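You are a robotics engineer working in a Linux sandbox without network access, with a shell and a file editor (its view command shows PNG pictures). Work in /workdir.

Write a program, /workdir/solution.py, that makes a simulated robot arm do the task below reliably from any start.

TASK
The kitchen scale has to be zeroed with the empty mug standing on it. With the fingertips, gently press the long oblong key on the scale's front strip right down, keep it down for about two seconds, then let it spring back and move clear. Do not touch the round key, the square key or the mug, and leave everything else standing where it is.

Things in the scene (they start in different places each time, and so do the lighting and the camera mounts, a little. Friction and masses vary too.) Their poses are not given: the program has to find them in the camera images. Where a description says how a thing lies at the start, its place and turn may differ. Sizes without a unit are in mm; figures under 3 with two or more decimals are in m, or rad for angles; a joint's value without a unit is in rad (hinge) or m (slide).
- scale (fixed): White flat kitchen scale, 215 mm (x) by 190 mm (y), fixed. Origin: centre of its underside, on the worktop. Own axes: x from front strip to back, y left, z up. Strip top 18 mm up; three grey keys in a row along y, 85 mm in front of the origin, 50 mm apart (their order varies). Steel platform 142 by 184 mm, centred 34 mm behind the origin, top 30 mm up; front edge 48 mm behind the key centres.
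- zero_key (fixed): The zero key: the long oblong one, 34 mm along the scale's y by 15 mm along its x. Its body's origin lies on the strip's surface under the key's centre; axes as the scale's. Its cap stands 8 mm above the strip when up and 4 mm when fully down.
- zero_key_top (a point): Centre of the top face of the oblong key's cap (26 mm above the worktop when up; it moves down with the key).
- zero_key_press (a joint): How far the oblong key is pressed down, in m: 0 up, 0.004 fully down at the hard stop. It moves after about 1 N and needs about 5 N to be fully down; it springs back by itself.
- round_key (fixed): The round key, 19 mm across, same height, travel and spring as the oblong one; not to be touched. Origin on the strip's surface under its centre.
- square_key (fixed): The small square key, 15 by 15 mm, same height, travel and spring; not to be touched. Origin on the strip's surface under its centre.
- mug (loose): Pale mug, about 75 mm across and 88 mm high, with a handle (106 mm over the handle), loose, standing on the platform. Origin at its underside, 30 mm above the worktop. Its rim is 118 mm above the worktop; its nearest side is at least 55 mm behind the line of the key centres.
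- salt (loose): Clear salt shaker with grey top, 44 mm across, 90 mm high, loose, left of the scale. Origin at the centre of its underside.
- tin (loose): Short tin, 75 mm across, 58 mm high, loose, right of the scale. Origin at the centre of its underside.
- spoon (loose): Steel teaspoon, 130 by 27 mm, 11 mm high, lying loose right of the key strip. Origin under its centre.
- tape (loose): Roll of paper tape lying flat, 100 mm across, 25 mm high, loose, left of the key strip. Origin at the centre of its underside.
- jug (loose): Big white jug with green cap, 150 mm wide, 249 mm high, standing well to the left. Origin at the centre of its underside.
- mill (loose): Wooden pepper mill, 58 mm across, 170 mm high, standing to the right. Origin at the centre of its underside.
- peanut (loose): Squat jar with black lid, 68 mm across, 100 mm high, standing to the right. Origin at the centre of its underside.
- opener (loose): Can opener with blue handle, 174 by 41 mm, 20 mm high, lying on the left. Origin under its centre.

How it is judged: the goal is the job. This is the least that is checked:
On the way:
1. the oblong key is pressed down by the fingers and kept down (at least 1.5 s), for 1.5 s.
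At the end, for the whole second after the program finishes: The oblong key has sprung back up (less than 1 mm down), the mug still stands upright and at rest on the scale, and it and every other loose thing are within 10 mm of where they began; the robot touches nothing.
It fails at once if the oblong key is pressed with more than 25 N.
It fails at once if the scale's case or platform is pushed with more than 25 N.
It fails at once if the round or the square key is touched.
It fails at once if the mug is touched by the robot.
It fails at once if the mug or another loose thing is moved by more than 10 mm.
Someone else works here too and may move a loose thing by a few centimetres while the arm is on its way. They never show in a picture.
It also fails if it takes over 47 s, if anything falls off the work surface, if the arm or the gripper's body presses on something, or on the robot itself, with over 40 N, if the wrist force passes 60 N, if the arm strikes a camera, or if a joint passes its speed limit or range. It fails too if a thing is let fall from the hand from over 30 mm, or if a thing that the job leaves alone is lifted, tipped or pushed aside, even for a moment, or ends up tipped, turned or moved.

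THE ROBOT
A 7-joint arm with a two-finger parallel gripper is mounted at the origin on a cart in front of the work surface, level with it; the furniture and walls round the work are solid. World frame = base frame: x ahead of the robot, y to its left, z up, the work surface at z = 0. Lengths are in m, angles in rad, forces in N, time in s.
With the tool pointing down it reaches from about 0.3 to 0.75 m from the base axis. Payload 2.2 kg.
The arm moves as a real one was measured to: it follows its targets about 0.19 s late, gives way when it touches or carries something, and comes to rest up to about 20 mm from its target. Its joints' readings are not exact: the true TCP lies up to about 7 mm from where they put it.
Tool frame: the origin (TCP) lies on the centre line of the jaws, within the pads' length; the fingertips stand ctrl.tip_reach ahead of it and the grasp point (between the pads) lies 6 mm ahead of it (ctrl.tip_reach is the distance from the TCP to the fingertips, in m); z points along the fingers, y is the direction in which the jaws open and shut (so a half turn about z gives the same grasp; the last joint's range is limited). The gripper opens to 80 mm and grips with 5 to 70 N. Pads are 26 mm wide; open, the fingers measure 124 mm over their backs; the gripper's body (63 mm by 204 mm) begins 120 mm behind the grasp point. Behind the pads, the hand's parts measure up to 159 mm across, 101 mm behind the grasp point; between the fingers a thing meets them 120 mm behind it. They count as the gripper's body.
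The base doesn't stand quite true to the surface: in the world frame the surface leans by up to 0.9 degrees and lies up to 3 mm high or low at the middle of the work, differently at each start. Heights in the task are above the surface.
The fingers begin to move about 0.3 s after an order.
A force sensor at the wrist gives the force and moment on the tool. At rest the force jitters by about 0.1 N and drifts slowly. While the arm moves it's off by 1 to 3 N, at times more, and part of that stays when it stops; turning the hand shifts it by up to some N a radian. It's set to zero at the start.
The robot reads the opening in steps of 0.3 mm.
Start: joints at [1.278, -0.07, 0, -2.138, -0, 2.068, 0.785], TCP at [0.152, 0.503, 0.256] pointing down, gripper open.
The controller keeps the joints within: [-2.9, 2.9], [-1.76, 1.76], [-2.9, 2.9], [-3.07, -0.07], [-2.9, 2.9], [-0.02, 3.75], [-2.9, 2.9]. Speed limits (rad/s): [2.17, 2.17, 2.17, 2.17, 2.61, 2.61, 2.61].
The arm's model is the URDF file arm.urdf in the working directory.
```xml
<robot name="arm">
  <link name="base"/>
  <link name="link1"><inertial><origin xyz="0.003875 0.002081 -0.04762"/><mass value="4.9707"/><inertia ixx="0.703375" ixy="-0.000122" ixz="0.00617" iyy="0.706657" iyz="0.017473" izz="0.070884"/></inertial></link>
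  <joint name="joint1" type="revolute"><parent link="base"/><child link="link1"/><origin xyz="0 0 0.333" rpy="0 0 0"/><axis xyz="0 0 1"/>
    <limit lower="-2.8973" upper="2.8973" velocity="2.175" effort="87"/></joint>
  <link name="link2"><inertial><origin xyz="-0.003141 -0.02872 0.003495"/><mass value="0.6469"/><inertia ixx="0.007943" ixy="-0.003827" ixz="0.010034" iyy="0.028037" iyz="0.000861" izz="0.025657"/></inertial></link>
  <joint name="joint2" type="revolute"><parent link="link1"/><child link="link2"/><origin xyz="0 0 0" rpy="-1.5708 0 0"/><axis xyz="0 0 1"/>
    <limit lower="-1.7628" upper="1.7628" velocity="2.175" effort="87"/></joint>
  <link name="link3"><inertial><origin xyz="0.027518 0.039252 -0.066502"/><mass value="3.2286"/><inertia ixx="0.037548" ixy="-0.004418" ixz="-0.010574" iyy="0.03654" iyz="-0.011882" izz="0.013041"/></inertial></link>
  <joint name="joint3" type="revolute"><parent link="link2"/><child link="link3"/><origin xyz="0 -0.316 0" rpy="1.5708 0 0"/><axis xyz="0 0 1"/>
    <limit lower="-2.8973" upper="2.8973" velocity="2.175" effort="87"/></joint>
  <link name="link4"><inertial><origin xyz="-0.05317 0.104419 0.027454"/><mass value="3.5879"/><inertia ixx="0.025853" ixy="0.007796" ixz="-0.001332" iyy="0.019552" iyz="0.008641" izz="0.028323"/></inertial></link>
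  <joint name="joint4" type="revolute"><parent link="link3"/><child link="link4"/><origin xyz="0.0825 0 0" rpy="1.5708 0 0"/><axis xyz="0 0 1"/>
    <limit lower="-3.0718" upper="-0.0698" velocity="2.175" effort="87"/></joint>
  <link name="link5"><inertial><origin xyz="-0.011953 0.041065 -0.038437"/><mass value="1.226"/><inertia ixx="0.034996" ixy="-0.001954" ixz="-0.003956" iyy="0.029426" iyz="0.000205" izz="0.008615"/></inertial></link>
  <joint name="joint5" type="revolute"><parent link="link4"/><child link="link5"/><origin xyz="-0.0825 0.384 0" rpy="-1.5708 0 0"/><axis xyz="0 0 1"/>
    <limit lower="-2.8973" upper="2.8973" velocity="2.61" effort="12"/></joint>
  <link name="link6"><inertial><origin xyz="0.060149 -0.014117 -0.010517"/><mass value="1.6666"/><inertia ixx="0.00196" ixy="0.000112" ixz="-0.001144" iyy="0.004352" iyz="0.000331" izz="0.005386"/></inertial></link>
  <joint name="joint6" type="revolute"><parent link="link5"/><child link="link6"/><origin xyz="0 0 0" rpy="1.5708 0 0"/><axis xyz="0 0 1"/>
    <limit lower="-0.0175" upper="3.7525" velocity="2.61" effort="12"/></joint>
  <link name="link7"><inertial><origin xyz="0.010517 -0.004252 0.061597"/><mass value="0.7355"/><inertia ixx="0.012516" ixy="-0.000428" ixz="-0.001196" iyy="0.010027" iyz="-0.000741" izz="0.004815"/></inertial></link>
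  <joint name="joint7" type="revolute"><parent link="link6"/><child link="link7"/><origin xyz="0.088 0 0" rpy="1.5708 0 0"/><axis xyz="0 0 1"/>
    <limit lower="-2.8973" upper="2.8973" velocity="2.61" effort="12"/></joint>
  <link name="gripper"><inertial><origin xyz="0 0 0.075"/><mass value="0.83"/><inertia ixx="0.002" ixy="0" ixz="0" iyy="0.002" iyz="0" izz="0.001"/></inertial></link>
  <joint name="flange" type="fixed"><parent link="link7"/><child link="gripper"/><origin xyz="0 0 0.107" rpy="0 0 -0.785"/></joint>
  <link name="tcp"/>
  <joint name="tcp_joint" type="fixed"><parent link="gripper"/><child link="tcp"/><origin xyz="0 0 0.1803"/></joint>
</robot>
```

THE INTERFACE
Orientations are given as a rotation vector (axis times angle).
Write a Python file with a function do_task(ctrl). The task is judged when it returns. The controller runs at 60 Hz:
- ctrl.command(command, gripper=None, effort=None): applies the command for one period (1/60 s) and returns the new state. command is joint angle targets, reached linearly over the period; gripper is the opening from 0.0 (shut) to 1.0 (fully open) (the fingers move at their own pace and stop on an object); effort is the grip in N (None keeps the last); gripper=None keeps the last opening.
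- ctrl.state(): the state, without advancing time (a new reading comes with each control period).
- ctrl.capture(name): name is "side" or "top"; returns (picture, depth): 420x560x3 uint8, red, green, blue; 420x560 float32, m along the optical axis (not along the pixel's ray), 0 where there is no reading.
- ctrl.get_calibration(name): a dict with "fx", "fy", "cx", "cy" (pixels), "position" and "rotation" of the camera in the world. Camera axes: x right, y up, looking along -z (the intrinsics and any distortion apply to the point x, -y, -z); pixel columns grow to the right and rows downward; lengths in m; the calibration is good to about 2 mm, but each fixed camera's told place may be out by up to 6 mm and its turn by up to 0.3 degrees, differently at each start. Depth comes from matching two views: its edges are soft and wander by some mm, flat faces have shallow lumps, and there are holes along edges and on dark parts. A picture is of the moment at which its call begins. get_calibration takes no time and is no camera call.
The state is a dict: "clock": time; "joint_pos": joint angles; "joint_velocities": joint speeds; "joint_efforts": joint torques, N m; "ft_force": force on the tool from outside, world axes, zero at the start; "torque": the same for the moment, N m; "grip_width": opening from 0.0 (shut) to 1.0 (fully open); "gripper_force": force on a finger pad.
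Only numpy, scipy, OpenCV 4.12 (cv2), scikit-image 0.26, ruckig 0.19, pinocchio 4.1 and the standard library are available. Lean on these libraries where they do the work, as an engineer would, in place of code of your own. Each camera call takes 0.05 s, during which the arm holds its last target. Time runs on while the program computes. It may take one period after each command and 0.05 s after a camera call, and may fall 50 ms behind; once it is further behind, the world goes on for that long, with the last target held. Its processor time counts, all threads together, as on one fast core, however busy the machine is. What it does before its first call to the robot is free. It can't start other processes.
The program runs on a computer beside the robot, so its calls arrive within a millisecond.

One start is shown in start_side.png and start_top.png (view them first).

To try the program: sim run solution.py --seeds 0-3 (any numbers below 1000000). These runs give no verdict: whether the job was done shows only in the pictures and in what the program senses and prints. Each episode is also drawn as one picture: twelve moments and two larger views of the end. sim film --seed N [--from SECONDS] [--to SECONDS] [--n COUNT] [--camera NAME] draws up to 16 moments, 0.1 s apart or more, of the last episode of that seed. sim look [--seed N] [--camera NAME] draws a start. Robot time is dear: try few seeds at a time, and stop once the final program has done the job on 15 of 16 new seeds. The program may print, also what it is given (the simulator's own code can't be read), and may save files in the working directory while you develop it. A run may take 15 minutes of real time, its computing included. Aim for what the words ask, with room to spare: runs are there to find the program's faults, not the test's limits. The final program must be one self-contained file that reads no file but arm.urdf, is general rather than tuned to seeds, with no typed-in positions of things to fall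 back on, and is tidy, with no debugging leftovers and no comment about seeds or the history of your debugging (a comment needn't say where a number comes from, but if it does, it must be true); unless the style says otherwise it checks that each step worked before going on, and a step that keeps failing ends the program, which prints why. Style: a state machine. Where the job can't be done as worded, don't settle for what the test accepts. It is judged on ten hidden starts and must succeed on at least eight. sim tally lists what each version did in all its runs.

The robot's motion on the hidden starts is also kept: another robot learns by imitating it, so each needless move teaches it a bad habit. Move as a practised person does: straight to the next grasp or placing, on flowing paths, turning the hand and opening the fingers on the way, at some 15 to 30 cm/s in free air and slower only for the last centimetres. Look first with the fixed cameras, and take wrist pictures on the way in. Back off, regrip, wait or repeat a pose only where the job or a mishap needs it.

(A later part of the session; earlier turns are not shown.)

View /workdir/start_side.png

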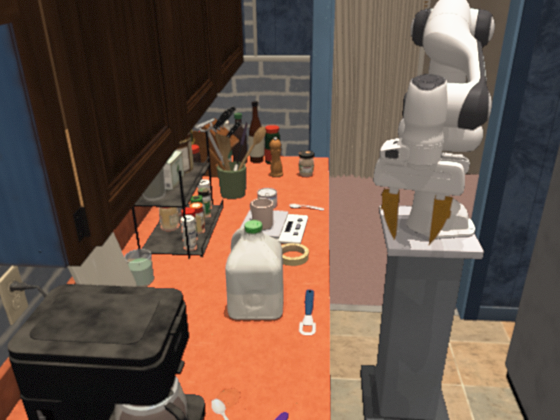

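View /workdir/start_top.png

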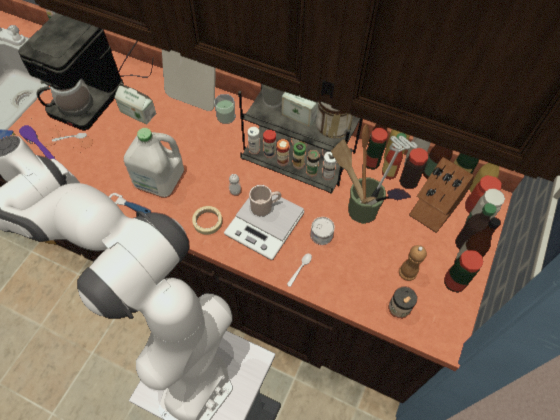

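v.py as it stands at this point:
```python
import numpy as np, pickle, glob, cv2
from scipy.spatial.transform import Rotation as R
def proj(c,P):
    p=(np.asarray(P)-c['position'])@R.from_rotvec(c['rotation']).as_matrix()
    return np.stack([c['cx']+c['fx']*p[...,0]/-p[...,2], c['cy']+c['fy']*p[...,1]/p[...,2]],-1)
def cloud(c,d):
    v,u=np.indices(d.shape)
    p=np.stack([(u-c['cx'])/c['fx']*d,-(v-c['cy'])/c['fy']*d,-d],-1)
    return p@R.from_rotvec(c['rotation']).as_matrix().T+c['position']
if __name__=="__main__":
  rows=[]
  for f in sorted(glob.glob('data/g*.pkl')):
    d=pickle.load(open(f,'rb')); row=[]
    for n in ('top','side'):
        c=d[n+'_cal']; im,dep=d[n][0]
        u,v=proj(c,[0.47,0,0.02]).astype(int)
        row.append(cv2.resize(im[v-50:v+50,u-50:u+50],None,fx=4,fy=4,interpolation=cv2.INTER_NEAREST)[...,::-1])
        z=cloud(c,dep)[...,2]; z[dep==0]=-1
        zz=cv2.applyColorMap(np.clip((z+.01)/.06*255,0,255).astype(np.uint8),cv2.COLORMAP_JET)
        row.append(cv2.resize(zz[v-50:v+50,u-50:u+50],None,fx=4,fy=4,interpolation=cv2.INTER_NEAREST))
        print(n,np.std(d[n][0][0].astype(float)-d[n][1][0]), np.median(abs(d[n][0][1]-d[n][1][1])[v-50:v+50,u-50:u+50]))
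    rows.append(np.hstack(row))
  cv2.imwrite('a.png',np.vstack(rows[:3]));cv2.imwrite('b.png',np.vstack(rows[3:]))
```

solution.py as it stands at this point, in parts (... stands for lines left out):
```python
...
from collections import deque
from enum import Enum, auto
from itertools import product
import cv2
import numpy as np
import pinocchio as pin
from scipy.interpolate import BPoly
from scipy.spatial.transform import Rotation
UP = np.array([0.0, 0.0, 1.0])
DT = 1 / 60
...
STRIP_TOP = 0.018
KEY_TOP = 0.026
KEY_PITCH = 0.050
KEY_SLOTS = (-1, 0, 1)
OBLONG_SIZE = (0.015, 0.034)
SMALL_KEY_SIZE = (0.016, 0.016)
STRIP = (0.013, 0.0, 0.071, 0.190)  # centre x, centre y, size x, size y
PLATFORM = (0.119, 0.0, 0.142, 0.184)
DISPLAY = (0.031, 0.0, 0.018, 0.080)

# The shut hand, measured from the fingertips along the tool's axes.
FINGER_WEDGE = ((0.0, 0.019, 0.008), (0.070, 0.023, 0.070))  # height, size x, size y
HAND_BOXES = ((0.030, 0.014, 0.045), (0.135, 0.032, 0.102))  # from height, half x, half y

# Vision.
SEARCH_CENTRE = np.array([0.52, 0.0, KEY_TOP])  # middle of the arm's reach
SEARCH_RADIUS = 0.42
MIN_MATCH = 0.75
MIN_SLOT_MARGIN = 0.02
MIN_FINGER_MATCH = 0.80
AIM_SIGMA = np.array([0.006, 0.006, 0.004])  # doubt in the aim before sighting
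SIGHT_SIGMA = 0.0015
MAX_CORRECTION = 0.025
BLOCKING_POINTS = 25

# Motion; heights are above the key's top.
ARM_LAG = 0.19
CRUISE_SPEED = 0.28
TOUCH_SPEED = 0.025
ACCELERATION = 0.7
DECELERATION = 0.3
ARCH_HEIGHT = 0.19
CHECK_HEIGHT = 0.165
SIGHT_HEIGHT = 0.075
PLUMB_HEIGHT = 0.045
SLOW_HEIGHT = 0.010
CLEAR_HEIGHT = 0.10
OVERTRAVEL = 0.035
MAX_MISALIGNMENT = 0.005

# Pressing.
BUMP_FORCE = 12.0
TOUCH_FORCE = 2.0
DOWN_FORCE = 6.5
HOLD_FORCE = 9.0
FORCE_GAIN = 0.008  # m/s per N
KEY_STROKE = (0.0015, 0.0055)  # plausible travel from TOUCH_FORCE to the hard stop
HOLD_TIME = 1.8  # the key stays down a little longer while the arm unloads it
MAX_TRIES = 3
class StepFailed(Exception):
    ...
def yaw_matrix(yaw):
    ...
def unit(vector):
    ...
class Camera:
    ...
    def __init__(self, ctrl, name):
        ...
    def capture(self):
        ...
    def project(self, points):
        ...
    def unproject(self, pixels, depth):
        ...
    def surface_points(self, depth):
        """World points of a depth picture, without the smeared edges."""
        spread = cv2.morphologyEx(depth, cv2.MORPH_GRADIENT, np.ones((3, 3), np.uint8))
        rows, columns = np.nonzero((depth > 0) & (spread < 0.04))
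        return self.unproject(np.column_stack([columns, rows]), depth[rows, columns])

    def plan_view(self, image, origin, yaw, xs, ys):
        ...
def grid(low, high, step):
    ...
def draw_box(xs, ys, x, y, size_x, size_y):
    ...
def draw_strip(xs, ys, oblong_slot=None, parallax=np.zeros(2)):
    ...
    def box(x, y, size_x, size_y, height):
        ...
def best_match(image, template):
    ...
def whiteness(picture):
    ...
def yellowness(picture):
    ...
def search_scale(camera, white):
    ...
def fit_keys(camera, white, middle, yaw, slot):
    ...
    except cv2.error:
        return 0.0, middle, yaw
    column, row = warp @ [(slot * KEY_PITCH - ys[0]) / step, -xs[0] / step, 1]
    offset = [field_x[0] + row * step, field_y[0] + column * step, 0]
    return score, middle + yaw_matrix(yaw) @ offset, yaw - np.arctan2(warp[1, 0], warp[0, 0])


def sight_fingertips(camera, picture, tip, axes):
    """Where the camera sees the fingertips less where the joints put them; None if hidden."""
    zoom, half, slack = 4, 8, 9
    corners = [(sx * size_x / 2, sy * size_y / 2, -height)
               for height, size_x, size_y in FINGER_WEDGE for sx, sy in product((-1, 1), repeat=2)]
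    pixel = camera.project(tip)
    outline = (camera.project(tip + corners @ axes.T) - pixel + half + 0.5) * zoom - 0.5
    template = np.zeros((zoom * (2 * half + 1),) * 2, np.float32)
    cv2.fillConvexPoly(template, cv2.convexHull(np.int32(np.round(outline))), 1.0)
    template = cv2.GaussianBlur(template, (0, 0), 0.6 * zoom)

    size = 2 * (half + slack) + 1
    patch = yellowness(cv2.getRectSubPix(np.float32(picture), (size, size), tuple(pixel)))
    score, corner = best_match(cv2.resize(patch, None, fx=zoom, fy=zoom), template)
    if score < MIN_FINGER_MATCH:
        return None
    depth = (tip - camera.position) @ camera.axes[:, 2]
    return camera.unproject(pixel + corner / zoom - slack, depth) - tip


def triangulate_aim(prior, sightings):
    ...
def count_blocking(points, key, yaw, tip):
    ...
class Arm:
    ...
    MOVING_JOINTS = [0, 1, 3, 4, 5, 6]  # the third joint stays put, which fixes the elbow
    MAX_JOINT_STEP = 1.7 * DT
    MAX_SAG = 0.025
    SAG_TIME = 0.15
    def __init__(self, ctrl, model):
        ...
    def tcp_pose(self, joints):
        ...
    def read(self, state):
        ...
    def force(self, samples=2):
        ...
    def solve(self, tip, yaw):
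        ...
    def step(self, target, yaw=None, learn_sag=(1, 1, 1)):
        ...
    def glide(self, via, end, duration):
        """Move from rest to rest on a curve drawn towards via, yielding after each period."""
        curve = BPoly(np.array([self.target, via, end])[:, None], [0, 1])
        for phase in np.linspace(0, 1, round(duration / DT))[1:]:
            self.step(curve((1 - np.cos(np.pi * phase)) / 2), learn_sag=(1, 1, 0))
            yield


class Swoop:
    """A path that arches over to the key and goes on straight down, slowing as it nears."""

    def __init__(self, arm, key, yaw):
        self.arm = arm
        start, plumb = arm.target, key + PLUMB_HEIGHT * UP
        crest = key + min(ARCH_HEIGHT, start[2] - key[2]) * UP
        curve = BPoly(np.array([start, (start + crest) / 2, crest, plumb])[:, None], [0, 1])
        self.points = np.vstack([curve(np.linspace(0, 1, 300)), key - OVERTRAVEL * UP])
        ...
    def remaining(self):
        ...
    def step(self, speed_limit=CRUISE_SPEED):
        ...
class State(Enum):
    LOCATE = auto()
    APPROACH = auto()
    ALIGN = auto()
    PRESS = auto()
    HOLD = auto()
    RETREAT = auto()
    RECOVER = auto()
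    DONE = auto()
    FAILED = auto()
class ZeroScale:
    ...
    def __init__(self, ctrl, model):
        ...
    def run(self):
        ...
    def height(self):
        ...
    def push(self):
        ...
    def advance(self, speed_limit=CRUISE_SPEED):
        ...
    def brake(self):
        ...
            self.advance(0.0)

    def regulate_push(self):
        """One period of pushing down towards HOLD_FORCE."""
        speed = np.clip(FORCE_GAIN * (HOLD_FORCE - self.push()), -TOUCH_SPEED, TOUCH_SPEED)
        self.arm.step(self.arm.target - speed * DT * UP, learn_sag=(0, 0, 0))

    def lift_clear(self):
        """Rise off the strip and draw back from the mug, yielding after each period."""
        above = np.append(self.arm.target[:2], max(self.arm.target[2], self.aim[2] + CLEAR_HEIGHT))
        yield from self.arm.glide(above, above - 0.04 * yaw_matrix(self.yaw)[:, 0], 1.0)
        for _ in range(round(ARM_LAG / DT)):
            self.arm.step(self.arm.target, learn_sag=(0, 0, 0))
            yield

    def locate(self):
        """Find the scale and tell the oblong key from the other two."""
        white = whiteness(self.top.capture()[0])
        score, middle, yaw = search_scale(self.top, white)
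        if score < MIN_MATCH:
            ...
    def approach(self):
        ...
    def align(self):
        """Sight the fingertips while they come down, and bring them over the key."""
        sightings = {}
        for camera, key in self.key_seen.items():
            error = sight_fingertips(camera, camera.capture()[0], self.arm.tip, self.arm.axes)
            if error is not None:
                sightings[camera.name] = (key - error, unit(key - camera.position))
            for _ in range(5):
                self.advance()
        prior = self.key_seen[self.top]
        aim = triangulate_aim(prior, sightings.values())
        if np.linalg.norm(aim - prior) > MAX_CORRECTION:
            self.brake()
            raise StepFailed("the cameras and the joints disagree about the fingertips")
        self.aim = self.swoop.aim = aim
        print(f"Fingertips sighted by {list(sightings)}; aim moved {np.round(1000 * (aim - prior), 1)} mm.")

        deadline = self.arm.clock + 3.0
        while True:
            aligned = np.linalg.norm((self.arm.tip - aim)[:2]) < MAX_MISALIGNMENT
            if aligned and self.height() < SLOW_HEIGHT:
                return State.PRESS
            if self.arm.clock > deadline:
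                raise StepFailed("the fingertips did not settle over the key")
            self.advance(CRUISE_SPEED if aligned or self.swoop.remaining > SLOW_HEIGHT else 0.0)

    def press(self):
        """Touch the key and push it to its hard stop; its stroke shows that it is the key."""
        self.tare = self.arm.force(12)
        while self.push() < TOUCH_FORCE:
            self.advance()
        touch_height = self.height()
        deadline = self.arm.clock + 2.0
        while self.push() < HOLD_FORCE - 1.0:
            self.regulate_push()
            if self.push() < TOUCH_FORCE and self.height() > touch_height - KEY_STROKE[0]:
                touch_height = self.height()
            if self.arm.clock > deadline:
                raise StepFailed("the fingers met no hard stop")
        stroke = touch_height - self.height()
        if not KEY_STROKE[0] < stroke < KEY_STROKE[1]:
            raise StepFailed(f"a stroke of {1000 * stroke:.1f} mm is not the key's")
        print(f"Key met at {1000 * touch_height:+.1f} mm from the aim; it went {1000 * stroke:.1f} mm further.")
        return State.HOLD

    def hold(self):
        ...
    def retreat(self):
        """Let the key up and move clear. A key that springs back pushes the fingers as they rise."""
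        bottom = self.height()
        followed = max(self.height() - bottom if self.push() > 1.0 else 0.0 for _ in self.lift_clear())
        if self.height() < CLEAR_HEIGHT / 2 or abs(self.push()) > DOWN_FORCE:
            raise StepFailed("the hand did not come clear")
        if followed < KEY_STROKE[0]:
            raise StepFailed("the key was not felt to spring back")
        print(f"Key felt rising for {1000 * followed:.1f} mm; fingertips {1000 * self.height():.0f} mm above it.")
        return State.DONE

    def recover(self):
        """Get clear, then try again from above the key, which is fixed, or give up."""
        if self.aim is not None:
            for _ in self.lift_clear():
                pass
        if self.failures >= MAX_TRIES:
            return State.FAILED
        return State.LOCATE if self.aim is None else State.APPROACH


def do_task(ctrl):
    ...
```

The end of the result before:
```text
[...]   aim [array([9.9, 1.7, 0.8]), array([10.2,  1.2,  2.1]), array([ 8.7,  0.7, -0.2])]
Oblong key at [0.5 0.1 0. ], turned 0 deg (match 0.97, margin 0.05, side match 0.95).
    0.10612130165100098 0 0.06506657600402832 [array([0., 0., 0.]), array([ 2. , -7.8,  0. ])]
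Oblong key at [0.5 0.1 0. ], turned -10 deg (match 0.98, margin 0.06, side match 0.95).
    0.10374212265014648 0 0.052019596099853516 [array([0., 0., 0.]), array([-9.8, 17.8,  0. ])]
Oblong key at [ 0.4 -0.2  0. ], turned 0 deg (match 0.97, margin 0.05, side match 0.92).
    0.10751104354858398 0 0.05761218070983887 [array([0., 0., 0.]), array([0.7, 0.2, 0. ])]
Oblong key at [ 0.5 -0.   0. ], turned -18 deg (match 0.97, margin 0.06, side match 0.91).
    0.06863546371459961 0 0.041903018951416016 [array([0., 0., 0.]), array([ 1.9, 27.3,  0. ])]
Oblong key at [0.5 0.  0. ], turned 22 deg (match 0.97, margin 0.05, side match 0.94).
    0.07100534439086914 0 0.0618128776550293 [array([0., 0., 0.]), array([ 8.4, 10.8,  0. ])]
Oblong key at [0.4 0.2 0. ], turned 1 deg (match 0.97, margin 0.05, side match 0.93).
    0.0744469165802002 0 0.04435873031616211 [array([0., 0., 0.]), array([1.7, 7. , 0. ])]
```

```bash
cd /workdir; python - <<'E'
s=open('solution.py').read()
s=s.replace('''"""World points of a depth picture, without the smeared edges."""''','''"""World points of every second depth pixel, without the smeared edges."""''')
s=s.replace("rows, columns = np.nonzero((depth > 0) & (spread < 0.04))","rows, columns = 2 * np.argwhere(((depth > 0) & (spread < 0.04))[::2, ::2]).T")
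s=s.replace("BLOCKING_POINTS = 25","BLOCKING_POINTS = 10")
open('solution.py','w').write(s)
E
cat solution.py wrap.txt > dev.py; sim run dev.py --seeds 0,1,5,6 || sim run dev.py --seeds 5-8
cat > l2.py <<'E'
from solution import *
import pickle,glob,sys
from v import proj
np.set_printoptions(precision=1,suppress=True,linewidth=200)
m=pin.buildModelFromUrdf('arm.urdf');D=m.createData()
def tip(st):
    pin.framesForwardKinematics(m,D,st['joint_pos']);T=D.oMf[m.getFrameId('tcp')];return T.translation+.025*T.rotation[:,2]
fs=sorted(glob.glob('data/r*.pkl'))[-int(sys.argv[1]):];rows=[]
for k,f in enumerate(fs):
    d=pickle.load(open(f,'rb'));L=d['log'];aim=L[-1][3];X=np.array([tip(l[0]) for l in L]);T=np.array([l[0]['clock'] for l in L])
    V=np.linalg.norm(np.gradient(X,T,axis=0),axis=1)
    print(f,aim*1e3,[(s[0],round(s[1]['clock'],2)) for s in d['shots']])
    if k<int(sys.argv[2]):
      for i in range(0,len(L),6): print('%.2f'%T[i],(L[i][1]-aim)*1e3,(X[i]-aim)*1e3,'v%.0f'%(V[i]*1e3),L[i][2]*1e3,L[i][0]['ft_force'])
    row=[]
    for n,st,(im,dep) in d['shots'][3:-2][-4:]:
        u,v=proj(d['cal'][n],aim+[0,0,.03]).astype(int);row.append(cv2.resize(im[v-30:v+25,u-28:u+28,::-1],None,fx=5,fy=5,interpolation=0))
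    a,b=d['shots'][0][2][0],d['shots'][-2][2][0]
    row.append(cv2.resize(cv2.addWeighted(a,.5,b,.5,0)[90:340,100:480,::-1],(418,275)))
    r=np.hstack(row);rows.append(np.pad(r,((0,0),(0,1538-r.shape[1]),(0,0))))
cv2.imwrite('a.png',np.vstack(rows))
E
python l2.py 4 2
```

View /workdir/a.png

```text
seed 0: ran (8.55 s)
  peaks (forces smoothed over 0.04 s; joint_speed as a share of its limit): {'wrist_N': 9.18, 'joint_speed': 0.3}
  printed:
    Oblong key at [0.491 0.09  0.026], turned -10 deg (match 0.98, margin 0.06, side match 0.95).
    Fingertips sighted by ['top', 'side']; aim moved [-2.4 -1.6 -0.9] mm.
    Key met at +4.7 mm from the aim; it went 3.2 mm further.
    Held down with 8.7 to 9.3 N.
    Key felt rising for 96.9 mm; fingertips 99 mm above it.
    The scale is zeroed.
seed 1: ran (8.62 s)
  peaks (forces smoothed over 0.04 s; joint_speed as a share of its limit): {'wrist_N': 9.85, 'joint_speed': 0.3}
  printed:
    Oblong key at [0.476 0.092 0.026], turned 0 deg (match 0.97, margin 0.05, side match 0.95).
    Fingertips sighted by ['top', 'side']; aim moved [ 8.7 -8.1 -3.4] mm.
    Key met at +4.2 mm from the aim; it went 2.8 mm further.
    Held down with 8.4 to 9.3 N.
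    Key felt rising for 95.1 mm; fingertips 98 mm above it.
    The scale is zeroed.
seed 5: ran (7.97 s)
  peaks (forces smoothed over 0.04 s; joint_speed as a share of its limit): {'wrist_N': 10.01, 'joint_speed': 0.28}
  printed:
    Oblong key at [0.443 0.196 0.026], turned 1 deg (match 0.97, margin 0.05, side match 0.93).
    Fingertips sighted by ['top', 'side']; aim moved [ 5.7  3.5 -3.8] mm.
    Key met at +5.7 mm from the aim; it went 3.1 mm further.
    Held down with 8.4 to 9.3 N.
    Key felt rising for 83.9 mm; fingertips 97 mm above it.
    The scale is zeroed.
seed 6: ran (8.47 s)
  peaks (forces smoothed over 0.04 s; joint_speed as a share of its limit): {'wrist_N': 9.83, 'joint_speed': 0.3}
  printed:
    Oblong key at [0.499 0.069 0.026], turned 6 deg (match 0.96, margin 0.06, side match 0.94).
    Fingertips sighted by ['top', 'side']; aim moved [ 3.2 -1.7 -3.3] mm.
    Key met at +7.0 mm from the aim; it went 3.2 mm further.
    Held down with 8.4 to 9.2 N.
    Key felt rising for 93.6 mm; fingertips 99 mm above it.
    The scale is zeroed.
seed 0 drawn, picture: /workdir/pics/film_12_0.png
seed 1 drawn, picture: /workdir/pics/film_12_1.png
seed 5 drawn, picture: /workdir/pics/film_12_5.png
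seed 6 drawn, picture: /workdir/pics/film_12_6.png
4 run
data/r1799217489676.pkl [488.3  88.9  25.1] [('top', 0.0), ('side', 0.05), ('side', 1.98), ('top', 2.62), ('side', 2.75), ('top', 5.88), ('side', 5.93), ('top', 7.15), ('side', 7.2)]
0.12 [-336.8  413.2  203.7] [-336.9  413.3  203.7] v1 [0. 0. 0.] [0.2 0.  0. ]
0.22 [-333.4  409.1  203.6] [-336.9  413.3  203.6] v5 [ 0. -0. -0.] [-0.1  0.2  0.1]
0.32 [-325.7  399.7  203.3] [-337.   412.4  202.7] v21 [-0.1 -0.1 -0.2] [-0.5  0.   0.5]
0.42 [-313.4  384.8  202.8] [-334.9  409.7  200.6] v68 [-0.6 -0.  -1. ] [-1.5  0.6  0. ]
0.52 [-296.9  364.7  202.1] [-327.3  402.9  197.8] v149 [-1.6  1.4 -2.6] [-1.1  1.3 -0.6]
0.62 [-279.1  343.1  201.3] [-312.8  389.7  196.1] v244 [-2.   3.5 -4.7] [-1.6  1.5 -0.7]
0.72 [-261.3  321.5  200.4] [-292.7  370.2  196.5] v308 [-1.2  5.7 -6.5] [-0.8  0.4 -0.5]
0.82 [-243.5  299.9  199.2] [-271.   346.8  198.5] v327 [ 0.6  7.7 -7.3] [-0.7  0.2  0.3]
0.92 [-225.7  278.3  197.9] [-251.   321.4  200.6] v319 [ 3.3  8.3 -7.2] [ 0.6 -0.3 -0.8]
1.02 [-207.9  256.8  196.3] [-233.9  295.9  201.5] v295 [ 5.8  7.7 -6.4] [ 1.7 -0.2  0. ]
1.12 [-190.1  235.2  194.4] [-219.7  271.6  200.9] v271 [ 7.1  6.2 -5.4] [0.4 0.1 0.1]
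1.22 [-172.4  213.7  192. ] [-206.4  248.9  199. ] v258 [ 6.9  4.5 -4.5] [ 1.6 -0.3 -0.6]
1.32 [-154.7  192.2  189.1] [-191.6  228.   196.2] v261 [ 5.9  2.9 -3.9] [ 0.1 -0.6 -0.6]
1.42 [-137.   170.8  185.7] [-174.8  207.6  192.8] v272 [ 4.6  1.8 -3.6] [ 0.9 -0.7 -0.8]
1.52 [-119.4  149.4  181.4] [-157.   186.8  189.4] v279 [ 3.4  0.9 -3.5] [ 2.1 -0.2 -0.4]
1.62 [-101.9  128.2  176.2] [-139.5  165.3  186.9] v279 [ 2.1 -0.1 -3.1] [ 1.6 -0.9  0.5]
1.72 [-84.6 107.1 169.8] [-122.   143.9  184.1] v277 [ 0.8 -1.1 -2.1] [ 2.5 -0.7  0.1]
1.82 [-67.5  86.4 161.9] [-104.7  123.   179.2] v277 [-0.5 -2.  -0.9] [ 2.  -1.8 -0.2]
1.92 [-50.9  66.2 151.9] [-88.2 102.3 171. ] v279 [-2.  -2.8 -0.2] [ 3.  -2.3  0.7]
2.07 [-35.   47.  139.3] [-64.4  72.1 155.1] v272 [-4.1 -3.5 -0.5] [ 2.6 -3.5 -0.4]
2.17 [-20.5  29.4 123.1] [-50.9  55.6 144.6] v210 [-7.1 -3.7 -0.9] [ 1.8 -3.1 -0.4]
2.27 [ -9.3  15.8 104.1] [-37.5  42.9 134.6] v220 [-8.5 -4.3 -1.8] [ 1.7 -2.4  1. ]
2.37 [-2.1  7.1 84.1] [-23.3  30.1 121.6] v237 [-9.2 -4.  -2. ] [ 1.9 -2.9  0.3]
2.47 [ 1.4  2.8 64.9] [-11.5  18.3 104.6] v241 [-10.6  -2.3  -0.8] [ 2.7 -3.   0.7]
2.57 [ 2.4  1.6 48.1] [-3.1  8.9 84.3] v234 [-10.9  -1.7  -0.2] [ 2.9 -3.7  0.6]
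2.72 [ 2.4  1.6 34.2] [ 2.5  2.  53.3] v188 [-10.8  -1.6  -0.3] [ 2.9 -2.4 -1.6]
2.87 [ 2.4  1.6 23.4] [ 3.   1.4 32.4] v96 [-10.6  -1.7  -1.7] [ 2.1 -3.3 -0.8]
2.97 [ 1.2  0.7 15.2] [ 3.4  1.4 25.1] v56 [-10.4  -1.7  -3.5] [ 2.3 -2.7  0.1]
3.07 [ 0.5  0.3 10.4] [ 4.1  1.5 20.5] v42 [-9.9 -1.7 -4.3] [ 2.4 -2.7 -0.1]
3.17 [0.2 0.1 7.7] [ 4.6  1.5 16.6] v37 [-8.8 -1.5 -4.3] [ 2.  -3.  -0.5]
3.27 [0.1 0.  5.2] [ 4.7  1.5 13.2] v30 [-7.5 -1.1 -4.3] [ 2.4 -2.9  0.2]
3.37 [0.  0.  2.7] [ 4.7  1.5 10.6] v24 [-6.2 -0.7 -4.3] [ 2.  -3.4  0.1]
3.47 [0.  0.  0.2] [4.6 1.4 8.2] v24 [-4.8 -0.3 -4.3] [ 1.9 -2.7 -0. ]
3.57 [ 0.   0.  -2.3] [4.  1.3 5.9] v19 [-3.7  0.1 -4.3] [ 2.5 -2.9  1. ]
3.67 [ 0.   0.  -4.8] [4.  1.3 4.7] v8 [-2.5  0.5 -4.3] [ 2.3 -2.6  2. ]
3.77 [ 0.   0.  -7.3] [4.  1.3 4. ] v7 [-2.5  0.5 -4.3] [ 2.3 -2.4  2.9]
3.87 [ 0.   0.  -9.8] [4.  1.3 3.3] v8 [-2.5  0.5 -4.3] [ 2.3 -2.3  3.4]
3.97 [  0.    0.  -12.3] [4.  1.3 2.4] v11 [-2.5  0.5 -4.3] [ 1.9 -2.1  4.4]
4.07 [  0.    0.  -14.6] [4.1 1.4 1.5] v2 [-2.5  0.5 -4.3] [ 0.8 -2.   8.9]
4.17 [  0.    0.  -14.8] [4.1 1.4 1.4] v0 [-2.5  0.5 -4.3] [ 0.4 -2.3  8.8]
4.27 [  0.    0.  -14.8] [4.1 1.4 1.4] v0 [-2.5  0.5 -4.3] [ 0.6 -2.2  9. ]
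4.37 [  0.    0.  -14.8] [4.1 1.4 1.4] v0 [-2.5  0.5 -4.3] [ 0.6 -2.1  9. ]
4.47 [  0.    0.  -14.7] [4.1 1.4 1.4] v0 [-2.5  0.5 -4.3] [ 0.4 -2.2  8.8]
4.57 [  0.    0.  -14.8] [4.1 1.4 1.4] v0 [-2.5  0.5 -4.3] [ 0.6 -2.3  9. ]
4.67 [  0.    0.  -14.8] [4.1 1.4 1.4] v1 [-2.5  0.5 -4.3] [ 0.5 -2.4  8.8]
4.77 [  0.    0.  -14.7] [4.1 1.4 1.4] v1 [-2.5  0.5 -4.3] [ 0.4 -2.2  8.9]
4.87 [  0.    0.  -14.7] [4.1 1.4 1.4] v1 [-2.5  0.5 -4.3] [ 0.4 -2.2  9.1]
4.97 [  0.    0.  -14.7] [4.1 1.4 1.4] v1 [-2.5  0.5 -4.3] [ 0.6 -2.2  9.2]
5.07 [  0.    0.  -14.6] [4.1 1.4 1.4] v1 [-2.5  0.5 -4.3] [ 0.5 -2.3  9. ]
5.17 [  0.    0.  -14.6] [4.1 1.4 1.4] v0 [-2.5  0.5 -4.3] [ 0.4 -2.5  9. ]
5.27 [  0.    0.  -14.5] [4.1 1.4 1.4] v0 [-2.5  0.5 -4.3] [ 0.7 -2.3  9.1]
5.37 [  0.    0.  -14.5] [4.1 1.4 1.4] v1 [-2.5  0.5 -4.3] [ 0.9 -2.2  9.1]
5.47 [  0.    0.  -14.4] [4.1 1.4 1.4] v0 [-2.5  0.5 -4.3] [ 0.5 -2.1  9. ]
5.57 [  0.    0.  -14.4] [4.1 1.4 1.4] v0 [-2.5  0.5 -4.3] [ 0.5 -2.3  9. ]
5.67 [  0.    0.  -14.3] [4.1 1.4 1.4] v1 [-2.5  0.5 -4.3] [ 0.5 -2.2  9.3]
5.77 [  0.    0.  -14.2] [4.1 1.4 1.4] v1 [-2.5  0.5 -4.3] [ 0.6 -2.2  8.8]
5.87 [  0.    0.  -14.2] [4.1 1.4 1.4] v0 [-2.5  0.5 -4.3] [ 0.5 -2.2  9.2]
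6.07 [ -0.    0.  -10.2] [4.1 1.4 1.4] v1 [-0.7  1.1 -4.3] [ 0.6 -2.2  9.3]
6.17 [-0.3  0.1  4. ] [4.1 1.4 1.4] v2 [ 0.5  1.5 -4.3] [ 0.4 -2.1  9.1]
6.27 [-1.4  0.3 25.3] [4.5 1.5 2.4] v20 [ 1.7  1.9 -4.3] [-0.1 -3.   3.8]
6.37 [-4.3  0.8 48.8] [4.3 1.5 7.1] v81 [ 3.2  2.3 -4.3] [ 2.1 -3.2 -1.2]
6.47 [-9.3  1.7 69.9] [ 3.4  1.4 19.1] v163 [ 4.6  2.7 -4.3] [ 1.8 -3.2 -1.4]
6.57 [-16.3   3.   85.6] [ 1.4  1.3 38.9] v226 [ 6.3  2.8 -4.3] [ 1.8 -3.8 -1.1]
6.67 [-24.4   4.5  94.8] [-2.1  1.4 61.9] v229 [ 8.6  2.7 -4.3] [ 3.7 -3.2  0.2]
6.77 [-32.    5.9  98.9] [-9.1  1.9 81.5] v185 [11.2  2.3 -4.3] [ 2.7 -3.3  0.7]
6.87 [-37.4   6.9  99.9] [-19.3   2.5  93.8] v139 [13.   1.7 -4.3] [ 2.4 -2.8  1.7]
6.97 [-39.3   7.3 100. ] [-30.3   3.5  98.8] v106 [13.7  0.9 -4.3] [ 1.7 -3.1  0.7]
7.07 [-39.3   7.3 100. ] [-39.4   4.5  99.4] v76 [13.7  0.9 -4.3] [ 1.5 -2.8  0.4]
data/r1799217490349.pkl [484.2  84.   22.6] [('top', 0.0), ('side', 0.05), ('side', 1.97), ('top', 2.58), ('side', 2.72), ('top', 5.95), ('side', 6.0), ('top', 7.22), ('side', 7.27)]
0.12 [-332.7  418.   206.1] [-332.8  418.2  206.2] v1 [0. 0. 0.] [ 0.2  0.  -0.1]
0.22 [-329.4  413.9  206. ] [-332.9  418.1  206.1] v5 [-0. -0. -0.] [0.1 0.1 0.3]
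0.32 [-321.9  404.3  205.7] [-332.9  417.3  205.2] v22 [-0.1 -0.1 -0.2] [-0.3  0.5  0.5]
0.42 [-309.9  389.2  205.2] [-330.9  414.5  203. ] v68 [-0.6 -0.  -1. ] [-0.9  1.3  0.3]
0.52 [-293.8  368.8  204.5] [-323.5  407.5  200.2] v149 [-1.6  1.4 -2.7] [-1.9  1.8  0.2]
0.62 [-276.4  346.8  203.7] [-309.3  394.1  198.5] v243 [-1.9  3.5 -4.8] [-1.6  1.8 -0.6]
0.72 [-259.1  324.9  202.7] [-289.6  374.4  199. ] v307 [-1.2  5.8 -6.5] [-0.1  0.9 -1.3]
0.82 [-241.7  302.9  201.6] [-268.5  350.6  201. ] v323 [ 0.6  7.8 -7.3] [-0.2  1.  -0.5]
0.92 [-224.4  281.   200.2] [-249.2  325.1  203.1] v316 [ 3.2  8.5 -7.1] [-0.5  0.2 -0.2]
1.02 [-207.   259.1  198.5] [-232.6  299.2  203.9] v298 [ 5.5  8.  -6.3] [ 0.  -0.7  0.7]
1.12 [-189.7  237.1  196.4] [-218.5  274.3  203.2] v276 [ 6.9  6.6 -5.3] [-1.  -0.5 -0.1]
1.22 [-172.4  215.3  193.9] [-205.3  251.   201.2] v262 [ 6.8  4.8 -4.4] [-1.  -0.2  0.1]
1.32 [-155.2  193.4  190.9] [-190.9  229.6  198.3] v262 [ 5.8  3.1 -3.8] [-1.2 -0.4  1. ]
1.42 [-138.   171.7  187.2] [-174.7  208.9  194.7] v269 [ 4.6  1.9 -3.5] [-0.7 -0.1 -0.1]
1.52 [-120.8  150.   182.7] [-157.3  188.1  191. ] v277 [ 3.5  1.  -3.4] [-1.1 -0.3 -0. ]
1.62 [-103.8  128.5  177.1] [-140.2  166.4  188. ] v279 [ 2.3  0.2 -3.2] [-2.2  1.2 -0.7]
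1.72 [-87.  107.2 170.2] [-123.3  144.7  185. ] v277 [ 1.1 -0.8 -2.3] [-2.2 -0.4  0.1]
1.82 [-70.5  86.3 161.5] [-106.2  123.5  180.3] v276 [-0.1 -1.7 -1.1] [-1.7  0.6  1. ]
1.92 [-54.5  66.1 150.6] [-89.7 102.8 172.5] v279 [-1.4 -2.3 -0. ] [-1.9  0.1  1.1]
2.07 [-39.5  47.  136.7] [-66.8  72.4 155.2] v266 [-3.1 -2.9  0.2] [-1.7 -0.6 -0.1]
2.17 [-26.3  30.4 119. ] [-55.5  56.7 143.1] v206 [-6.3 -2.7 -0. ] [-1.8  0.3 -0.7]
2.27 [-16.9  18.5  99.3] [-43.3  44.2 131.4] v222 [-7.4 -3.6 -1.6] [-1.8  0.3  1. ]
2.37 [-11.5  11.6  79.4] [-30.4  31.6 117.2] v235 [-8.8 -2.8 -1.8] [-1.4  0.1  0.9]
2.47 [-9.1  8.6 60.9] [-19.9  20.5  99.5] v233 [-10.3  -1.5  -0.6] [-1.7 -0.8  0.5]
2.57 [-8.7  8.1 45.1] [-12.7  12.6  79.4] v222 [-10.6  -1.3  -0.1] [-1.6 -0.2 -0.5]
2.72 [-8.7  8.1 32.4] [-8.7  7.8 50.2] v164 [-10.6  -1.3  -0.3] [-1.8 -0.6 -0.7]
2.87 [-7.5  6.9 22.2] [-8.2  7.7 32. ] v81 [-10.4  -1.5  -2.3] [-2.2  0.6 -0.6]
2.97 [-3.   2.8 13.9] [-7.5  7.8 25.6] v53 [-10.2  -1.5  -3.4] [-2.7  0.2 -0. ]
3.07 [-1.2  1.2 10.1] [-5.6  7.2 20.8] v54 [-9.5 -1.6 -3.9] [-2.6  0.3  0.2]
3.17 [-0.5  0.5  9.8] [-3.3  5.4 16.3] v52 [-9.8 -0.5 -3.9] [-2.3  0.2 -0.1]
3.27 [-0.2  0.2  8.7] [-1.6  3.1 12.9] v37 [-10.1   0.2  -3.9] [-2.1  0.2 -0.5]
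3.37 [-0.1  0.1  6.1] [-0.1  1.2 11.3] v23 [-9.9  0.3 -3.9] [-2.4  0.1  0. ]
3.47 [-0.   0.   3.6] [ 1.   0.2 10.2] v15 [-9.6  0.3 -3.9] [-2.   0.1  0.3]
3.57 [-0.   0.   1.1] [ 1.2 -0.   8.7] v18 [-9.1  0.3 -3.9] [-2.2  0.3 -0.3]
3.67 [-0.   0.  -1.4] [ 1.3 -0.   6.6] v23 [-8.8  0.3 -3.9] [-2.3  0.5 -0.1]
3.77 [-0.   0.  -3.9] [ 1.4 -0.1  4.6] v15 [-8.3  0.3 -3.9] [-2.9  0.6  1.8]
3.87 [-0.   0.  -6.4] [ 1.4 -0.   3.6] v8 [-8.2  0.3 -3.9] [-3.4  0.7  3. ]
3.97 [-0.   0.  -8.9] [ 1.5 -0.1  2.8] v8 [-8.2  0.3 -3.9] [-3.5  0.5  3.9]
4.07 [ -0.    0.  -11.4] [ 1.5 -0.1  1.9] v12 [-8.2  0.3 -3.9] [-3.7  0.9  5. ]
4.17 [ -0.   0. -13.] [ 1.6 -0.   1.4] v0 [-8.2  0.3 -3.9] [-5.3  0.5  8.5]
4.27 [ -0.    0.  -13.3] [ 1.6 -0.   1.4] v0 [-8.2  0.3 -3.9] [-5.3  0.4  8.7]
4.37 [ -0.    0.  -13.7] [ 1.6 -0.   1.4] v0 [-8.2  0.3 -3.9] [-5.3  0.3  8.7]
4.47 [ -0.   0. -14.] [ 1.6 -0.   1.4] v0 [-8.2  0.3 -3.9] [-5.4  0.6  8.6]
4.57 [ -0.    0.  -14.3] [ 1.6 -0.   1.4] v0 [-8.2  0.3 -3.9] [-5.5  0.6  8.8]
4.67 [ -0.    0.  -14.5] [ 1.6 -0.   1.3] v0 [-8.2  0.3 -3.9] [-5.6  0.3  9.1]
4.77 [ -0.    0.  -14.5] [ 1.6 -0.   1.3] v1 [-8.2  0.3 -3.9] [-5.5  0.8  9. ]
4.87 [ -0.    0.  -14.5] [ 1.6 -0.   1.3] v0 [-8.2  0.3 -3.9] [-5.4  0.3  9.1]
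4.97 [ -0.    0.  -14.5] [ 1.6 -0.   1.3] v0 [-8.2  0.3 -3.9] [-5.7  0.4  9. ]
5.07 [ -0.    0.  -14.5] [ 1.6 -0.   1.3] v0 [-8.2  0.3 -3.9] [-5.6  0.2  9.3]
5.17 [ -0.    0.  -14.4] [ 1.6 -0.   1.3] v0 [-8.2  0.3 -3.9] [-5.7  0.5  8.9]
5.27 [ -0.    0.  -14.3] [ 1.6 -0.   1.3] v0 [-8.2  0.3 -3.9] [-5.7  0.6  9.2]
5.37 [ -0.    0.  -14.3] [ 1.6 -0.   1.3] v1 [-8.2  0.3 -3.9] [-5.5  0.5  9.4]
5.47 [ -0.    0.  -14.2] [ 1.6 -0.   1.3] v1 [-8.2  0.3 -3.9] [-5.7  0.6  9.2]
5.57 [ -0.    0.  -14.1] [ 1.6 -0.   1.3] v0 [-8.2  0.3 -3.9] [-5.6  0.6  9.4]
5.67 [ -0.   0. -14.] [ 1.6 -0.   1.3] v0 [-8.2  0.3 -3.9] [-5.8  0.3  9.3]
5.77 [ -0.    0.  -13.9] [ 1.6 -0.   1.3] v0 [-8.2  0.3 -3.9] [-5.9  0.5  9.1]
5.87 [ -0.    0.  -13.9] [ 1.6 -0.   1.3] v0 [-8.2  0.3 -3.9] [-5.3  0.6  9.3]
6.07 [ -0.    0.  -13.7] [ 1.6 -0.   1.3] v1 [-8.   0.2 -3.9] [-5.7  0.5  9. ]
6.17 [-0.   0.  -6.1] [ 1.6 -0.   1.3] v0 [-7.3  0.2 -3.9] [-5.7  0.2  9.1]
6.27 [-0.5  0.  10.9] [ 1.7 -0.   1.4] v6 [-6.9  0.2 -3.9] [-5.8  0.5  8.5]
6.37 [-2.2 -0.  33.3] [2.6 0.2 3. ] v39 [-6.2  0.2 -3.9] [-4.7 -0.3  2.6]
6.47 [-5.8 -0.  56.4] [4.3 0.5 9.7] v104 [-4.8  0.4 -3.9] [-2.1  0.2 -1.8]
6.57 [-11.7  -0.   75.9] [ 5.1  0.8 24.1] v182 [-2.5  0.6 -3.9] [-2.1  0.6 -1.2]
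6.67 [-19.3  -0.1  89.4] [ 3.7  0.8 45. ] v230 [ 0.4  0.9 -3.9] [-2.4 -0.4  0.1]
6.77 [-27.5  -0.1  96.7] [ 0.4  0.9 67.8] v219 [ 4.2  1.2 -3.9] [-1.5 -0.1  1. ]
6.87 [-34.7  -0.1  99.5] [-6.8  0.7 85.6] v170 [ 8.4  1.4 -3.9] [-1.   0.6  1.1]
6.97 [-39.1  -0.1 100. ] [-18.1  -0.   95.5] v137 [11.5  1.5 -3.9] [-2.4  0.5  1.6]
7.07 [-40.   -0.1 100. ] [-30.1  -1.   98.6] v114 [12.7  1.3 -3.9] [-2.2 -0.2  0.5]
7.17 [-40.   -0.1 100. ] [-39.9  -2.   98.5] v78 [12.7  1.3 -3.9] [-3.1  0.5 -0.2]
data/r1799217492075.pkl [448.5 199.4  22.2] [('top', 0.0), ('side', 0.05), ('side', 1.7), ('top', 2.23), ('side', 2.37), ('top', 5.3), ('side', 5.35), ('top', 6.57), ('side', 6.62)]
data/r1799217492550.pkl [501.8  67.   22.7] [('top', 0.0), ('side', 0.05), ('side', 2.03), ('top', 2.68), ('side', 2.82), ('top', 5.8), ('side', 5.85), ('top', 7.07), ('side', 7.12)]
```

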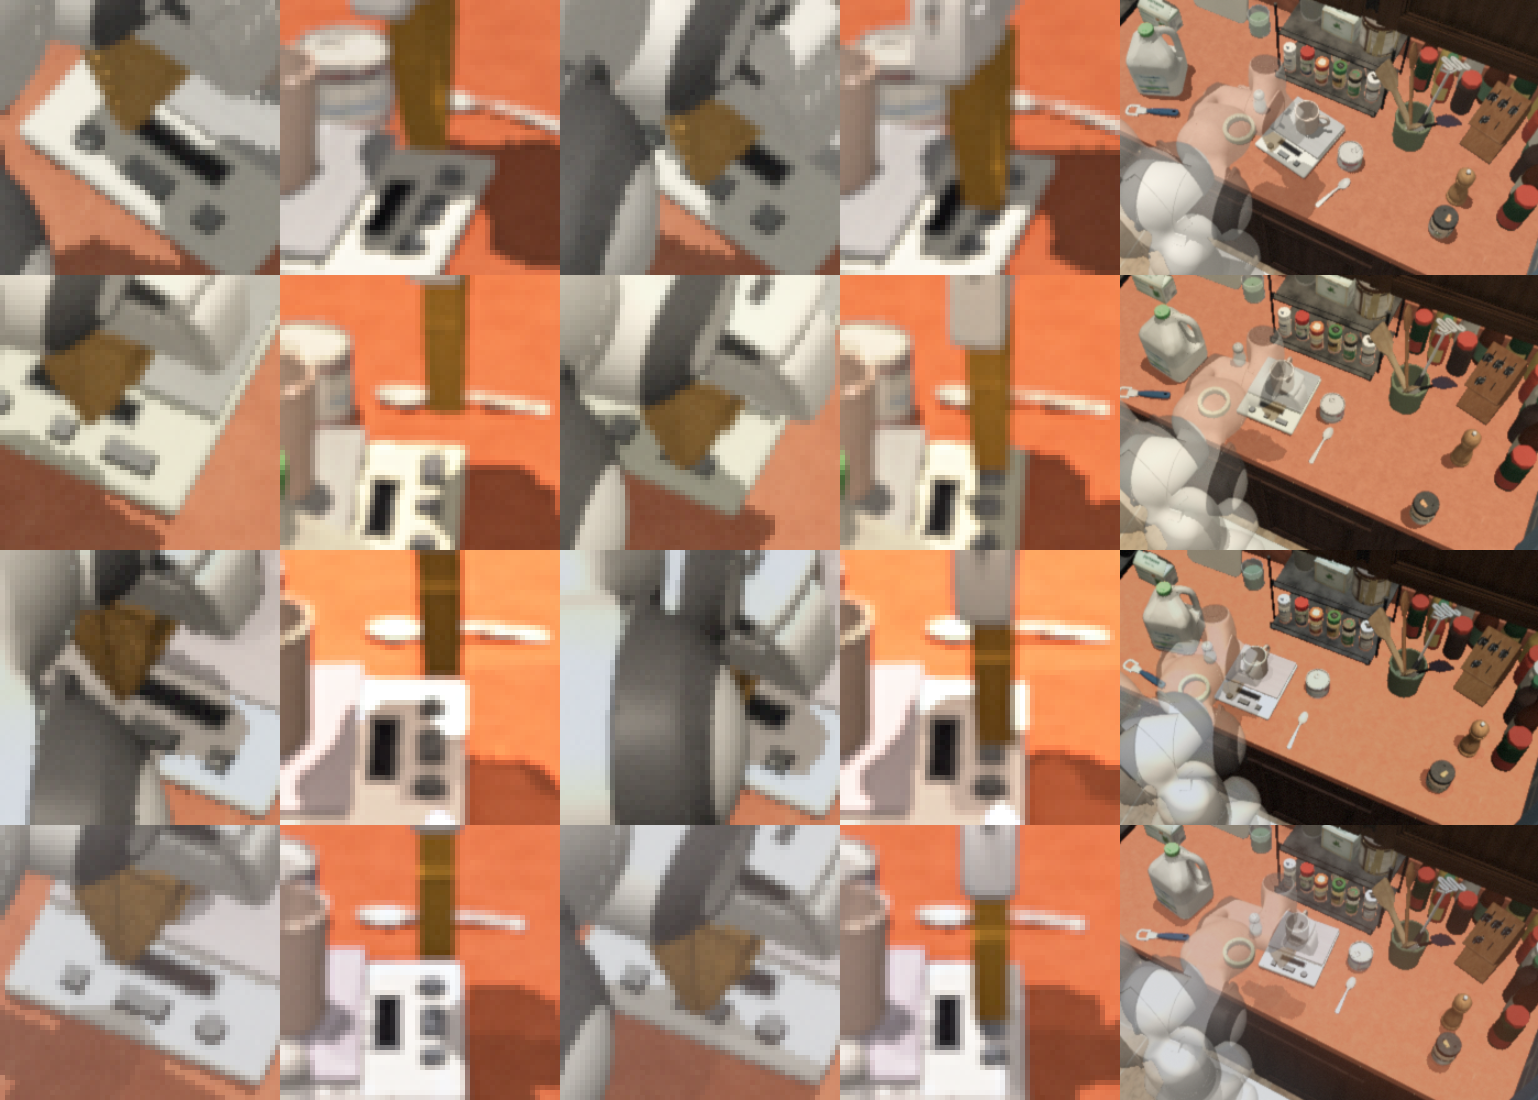

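```bash
cd /workdir; python - <<'E'
s=open('solution.py').read()
def rep(a,b):
    global s
    assert s.count(a)==1,a
    s=s.replace(a,b)
rep("""FINGER_WEDGE = ((0.0, 0.019, 0.008), (0.070, 0.023, 0.070))  # height, size x, size y""","""FINGER_WEDGE = ((0.005, 0.019, 0.008), (0.075, 0.023, 0.070))  # as seen: height, size x, size y""")
rep("""def sight_fingertips(camera, picture, tip, axes):""","""def sight_fingertips(camera, picture, depth, tip, axes):""")
rep("""    if score < MIN_FINGER_MATCH:
        return None
    depth = (tip - camera.position) @ camera.axes[:, 2]
    return camera.unproject(pixel + corner / zoom - slack, depth) - tip
""","""    seen = pixel + corner / zoom - slack

    tip_depth = (tip - camera.position) @ camera.axes[:, 2]
    column, row = np.int32(np.round(seen))
    around = depth[row - 3:row + 4, column - 3:column + 4]
    covered = np.mean((around > 0) & (around < tip_depth - 0.12))
    if score < MIN_FINGER_MATCH or covered > 0.1:
        return None
    return camera.unproject(seen, tip_depth) - tip
""")
rep("camera.capture()[0], self.arm.tip","*camera.capture(), self.arm.tip")
rep("MAX_MISALIGNMENT = 0.005","MAX_MISALIGNMENT = 0.006")
rep("SLOW_HEIGHT = 0.010","TARE_HEIGHT = 0.016\nSLOW_HEIGHT = 0.008")
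rep("self.height() < SLOW_HEIGHT:","self.height() < TARE_HEIGHT:")
rep("""        self.tare = self.arm.force(12)
        while self.push() < TOUCH_FORCE:
            self.advance()
        touch_height = self.height()
        deadline = self.arm.clock + 2.0
        while self.push() < HOLD_FORCE - 1.0:
            self.regulate_push()
            if self.push() < TOUCH_FORCE and self.height() > touch_height - KEY_STROKE[0]:
                touch_height = self.height()
""","""        self.tare = self.arm.force(10)
        while self.push() < TOUCH_FORCE:
            self.advance()
        touch_height = self.height()
        deadline = self.arm.clock + 1.5
        while self.push() < HOLD_FORCE - 1.0:
            self.regulate_push()
            if self.push() < TOUCH_FORCE:
                touch_height = self.height()
""")
rep("""    def lift_clear(self):
        \"\"\"Rise off the strip and draw back from the mug, yielding after each period.\"\"\"
        above = np.append(self.arm.target[:2], max(self.arm.target[2], self.aim[2] + CLEAR_HEIGHT))
        yield from self.arm.glide(above, above - 0.04 * yaw_matrix(self.yaw)[:, 0], 1.0)
        for _ in range(round(ARM_LAG / DT)):
            self.arm.step(self.arm.target, learn_sag=(0, 0, 0))
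            yield
""","""    def lift_clear(self, height):
        \"\"\"Rise to the height and draw back from the mug; returns the (tip height, push) on the way.\"\"\"
        start = self.arm.target
        above = np.append(start[:2], max(start[2], self.aim[2] + height))
        curve = BPoly(np.array([start, above, above - 0.04 * yaw_matrix(self.yaw)[:, 0]])[:, None], [0, 1])
        duration = 0.5 + 5 * (above[2] - start[2])
        felt = []
        for phase in np.minimum(grid(DT, duration + ARM_LAG, DT) / duration, 1):
            self.arm.step(curve((1 - np.cos(np.pi * phase)) / 2), learn_sag=(1, 1, 0))
            felt.append((self.height(), self.push()))
        return felt
""")
a=s.index("\n    def glide");b=s.index("\n\nclass Swoop");s=s[:a]+s[b:]
rep("""        followed = max(self.height() - bottom if self.push() > 1.0 else 0.0 for _ in self.lift_clear())
""","""        felt = self.lift_clear(CLEAR_HEIGHT)
        followed = next((height for height, push in felt if push < 1.0), self.height()) - bottom
""")
rep("""            for _ in self.lift_clear():
                pass
""","""            self.lift_clear(CHECK_HEIGHT)
""")
open('solution.py','w').write(s)
E
cat > off2.py <<'E'
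import solution
from solution import *
import pickle,glob
np.set_printoptions(precision=1,suppress=True,linewidth=200)
m=pin.buildModelFromUrdf('arm.urdf')
bm=solution.best_match;sc=[0]
def b(*a): r=bm(*a);sc[0]=r[0];return r
solution.best_match=b
class C:
    tip_reach=.025
    def __init__(s,d): s.d=d
    def get_calibration(s,n): return s.d['cal'][n]
    def state(s): return s.d['shots'][0][1]
for f in sorted(glob.glob('data/r*.pkl')):
    d=pickle.load(open(f,'rb'));z=ZeroScale(C(d),m);cams=dict(top=z.top,side=z.side);pr=d['seen']['top']
    n,st,(im,dep)=d['shots'][2];z.arm.read(st);P=z.side.surface_points(dep)
    print(f,'blocking',[count_blocking(P,pr+yaw_matrix(d['yaw'])@[dx,0,0],d['yaw'],z.arm.tip) for dx in (0,.02,.04,.05,.06,.07,.08,.09)])
    for n,st,(im,dep) in d['shots'][3:7]:
        z.arm.read(st);c=cams[n];e=sight_fingertips(c,im,dep,z.arm.tip,z.arm.axes)
        print('  ',n,'%.2f'%sc[0],None if e is None else e*1e3,end=' | occl: ')
        if e is None: print();continue
        u,v=c.project(z.arm.tip+e).astype(int)
        for cut in (0,2,4,6):
            i2,d2=im.copy(),dep.copy();i2[v-cut:]=120;d2[v-cut:]=1.
            e2=sight_fingertips(c,i2,d2,z.arm.tip,z.arm.axes);print('%.2f'%sc[0],None if e2 is None else (e2-e)*1e3,end=' ')
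        print()
E
python off2.py
```

```text
data/r1799217489676.pkl blocking [0, 0, 0, 0, 1, 9, 23, 34]
   top 0.97 [-0.4  0.7  0. ] | occl: 0.95 None 0.89 None 0.84 None 0.82 None 
   side 0.99 [ -5.5   5.2 -11.4] | occl: 0.99 None 0.98 None 0.96 None 0.94 None 
   top 0.99 [-1.3 -0.6 -0.8] | occl: 0.93 None 0.87 None 0.82 None 1.00 None 
   side 0.96 [ -5.6   5.7 -12.3] | occl: 0.95 None 0.94 None 0.93 None 0.91 None 
data/r1799217490349.pkl blocking [0, 0, 0, 0, 0, 0, 1, 3]
   top 0.98 [-10.5   9.   -2.8] | occl: 0.93 None 0.87 None 0.85 None 0.83 None 
   side 0.97 [-6.  -0.1 -0.7] | occl: 0.99 None 1.00 None 0.99 None 0.99 None 
   top 0.95 [-9.6 10.  -2.1] | occl: 0.91 None 0.97 None 0.81 None 0.75 None 
   side 0.94 [-7.   0.6 -2.3] | occl: 0.97 None 0.98 None 0.99 None 0.98 None 
data/r1799217492075.pkl blocking [0, 0, 0, 0, 0, 6, 20, 36]
   top 0.98 [-5.7 -2.6 -3.7] | occl: 0.95 None 0.90 None 0.88 None 0.87 None 
   side 0.95 [-3.2  0.5 -1.5] | occl: 0.95 None 0.96 None 1.00 None 1.00 None 
   top 0.52 None | occl: 
   side 0.97 [-2.5  1.7 -3.6] | occl: 0.97 None 0.97 None 0.97 None 1.00 None 
data/r1799217492550.pkl blocking [0, 0, 0, 0, 1, 8, 13, 15]
   top 0.97 [-4.4  2.2 -1.6] | occl: 0.94 None 0.93 None 1.00 None 0.82 None 
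   side 0.99 [-5.3  0.6 -2.2] | occl: 0.99 None 0.98 None 0.99 None 0.99 None 
   top 0.97 [-3.1  1.2 -1.2] | occl: 0.94 None 0.90 None 0.83 None 0.91 None 
   side 0.97 [-5.5  1.5 -3.8] | occl: 0.97 None 0.98 None 0.98 None 0.99 None
```

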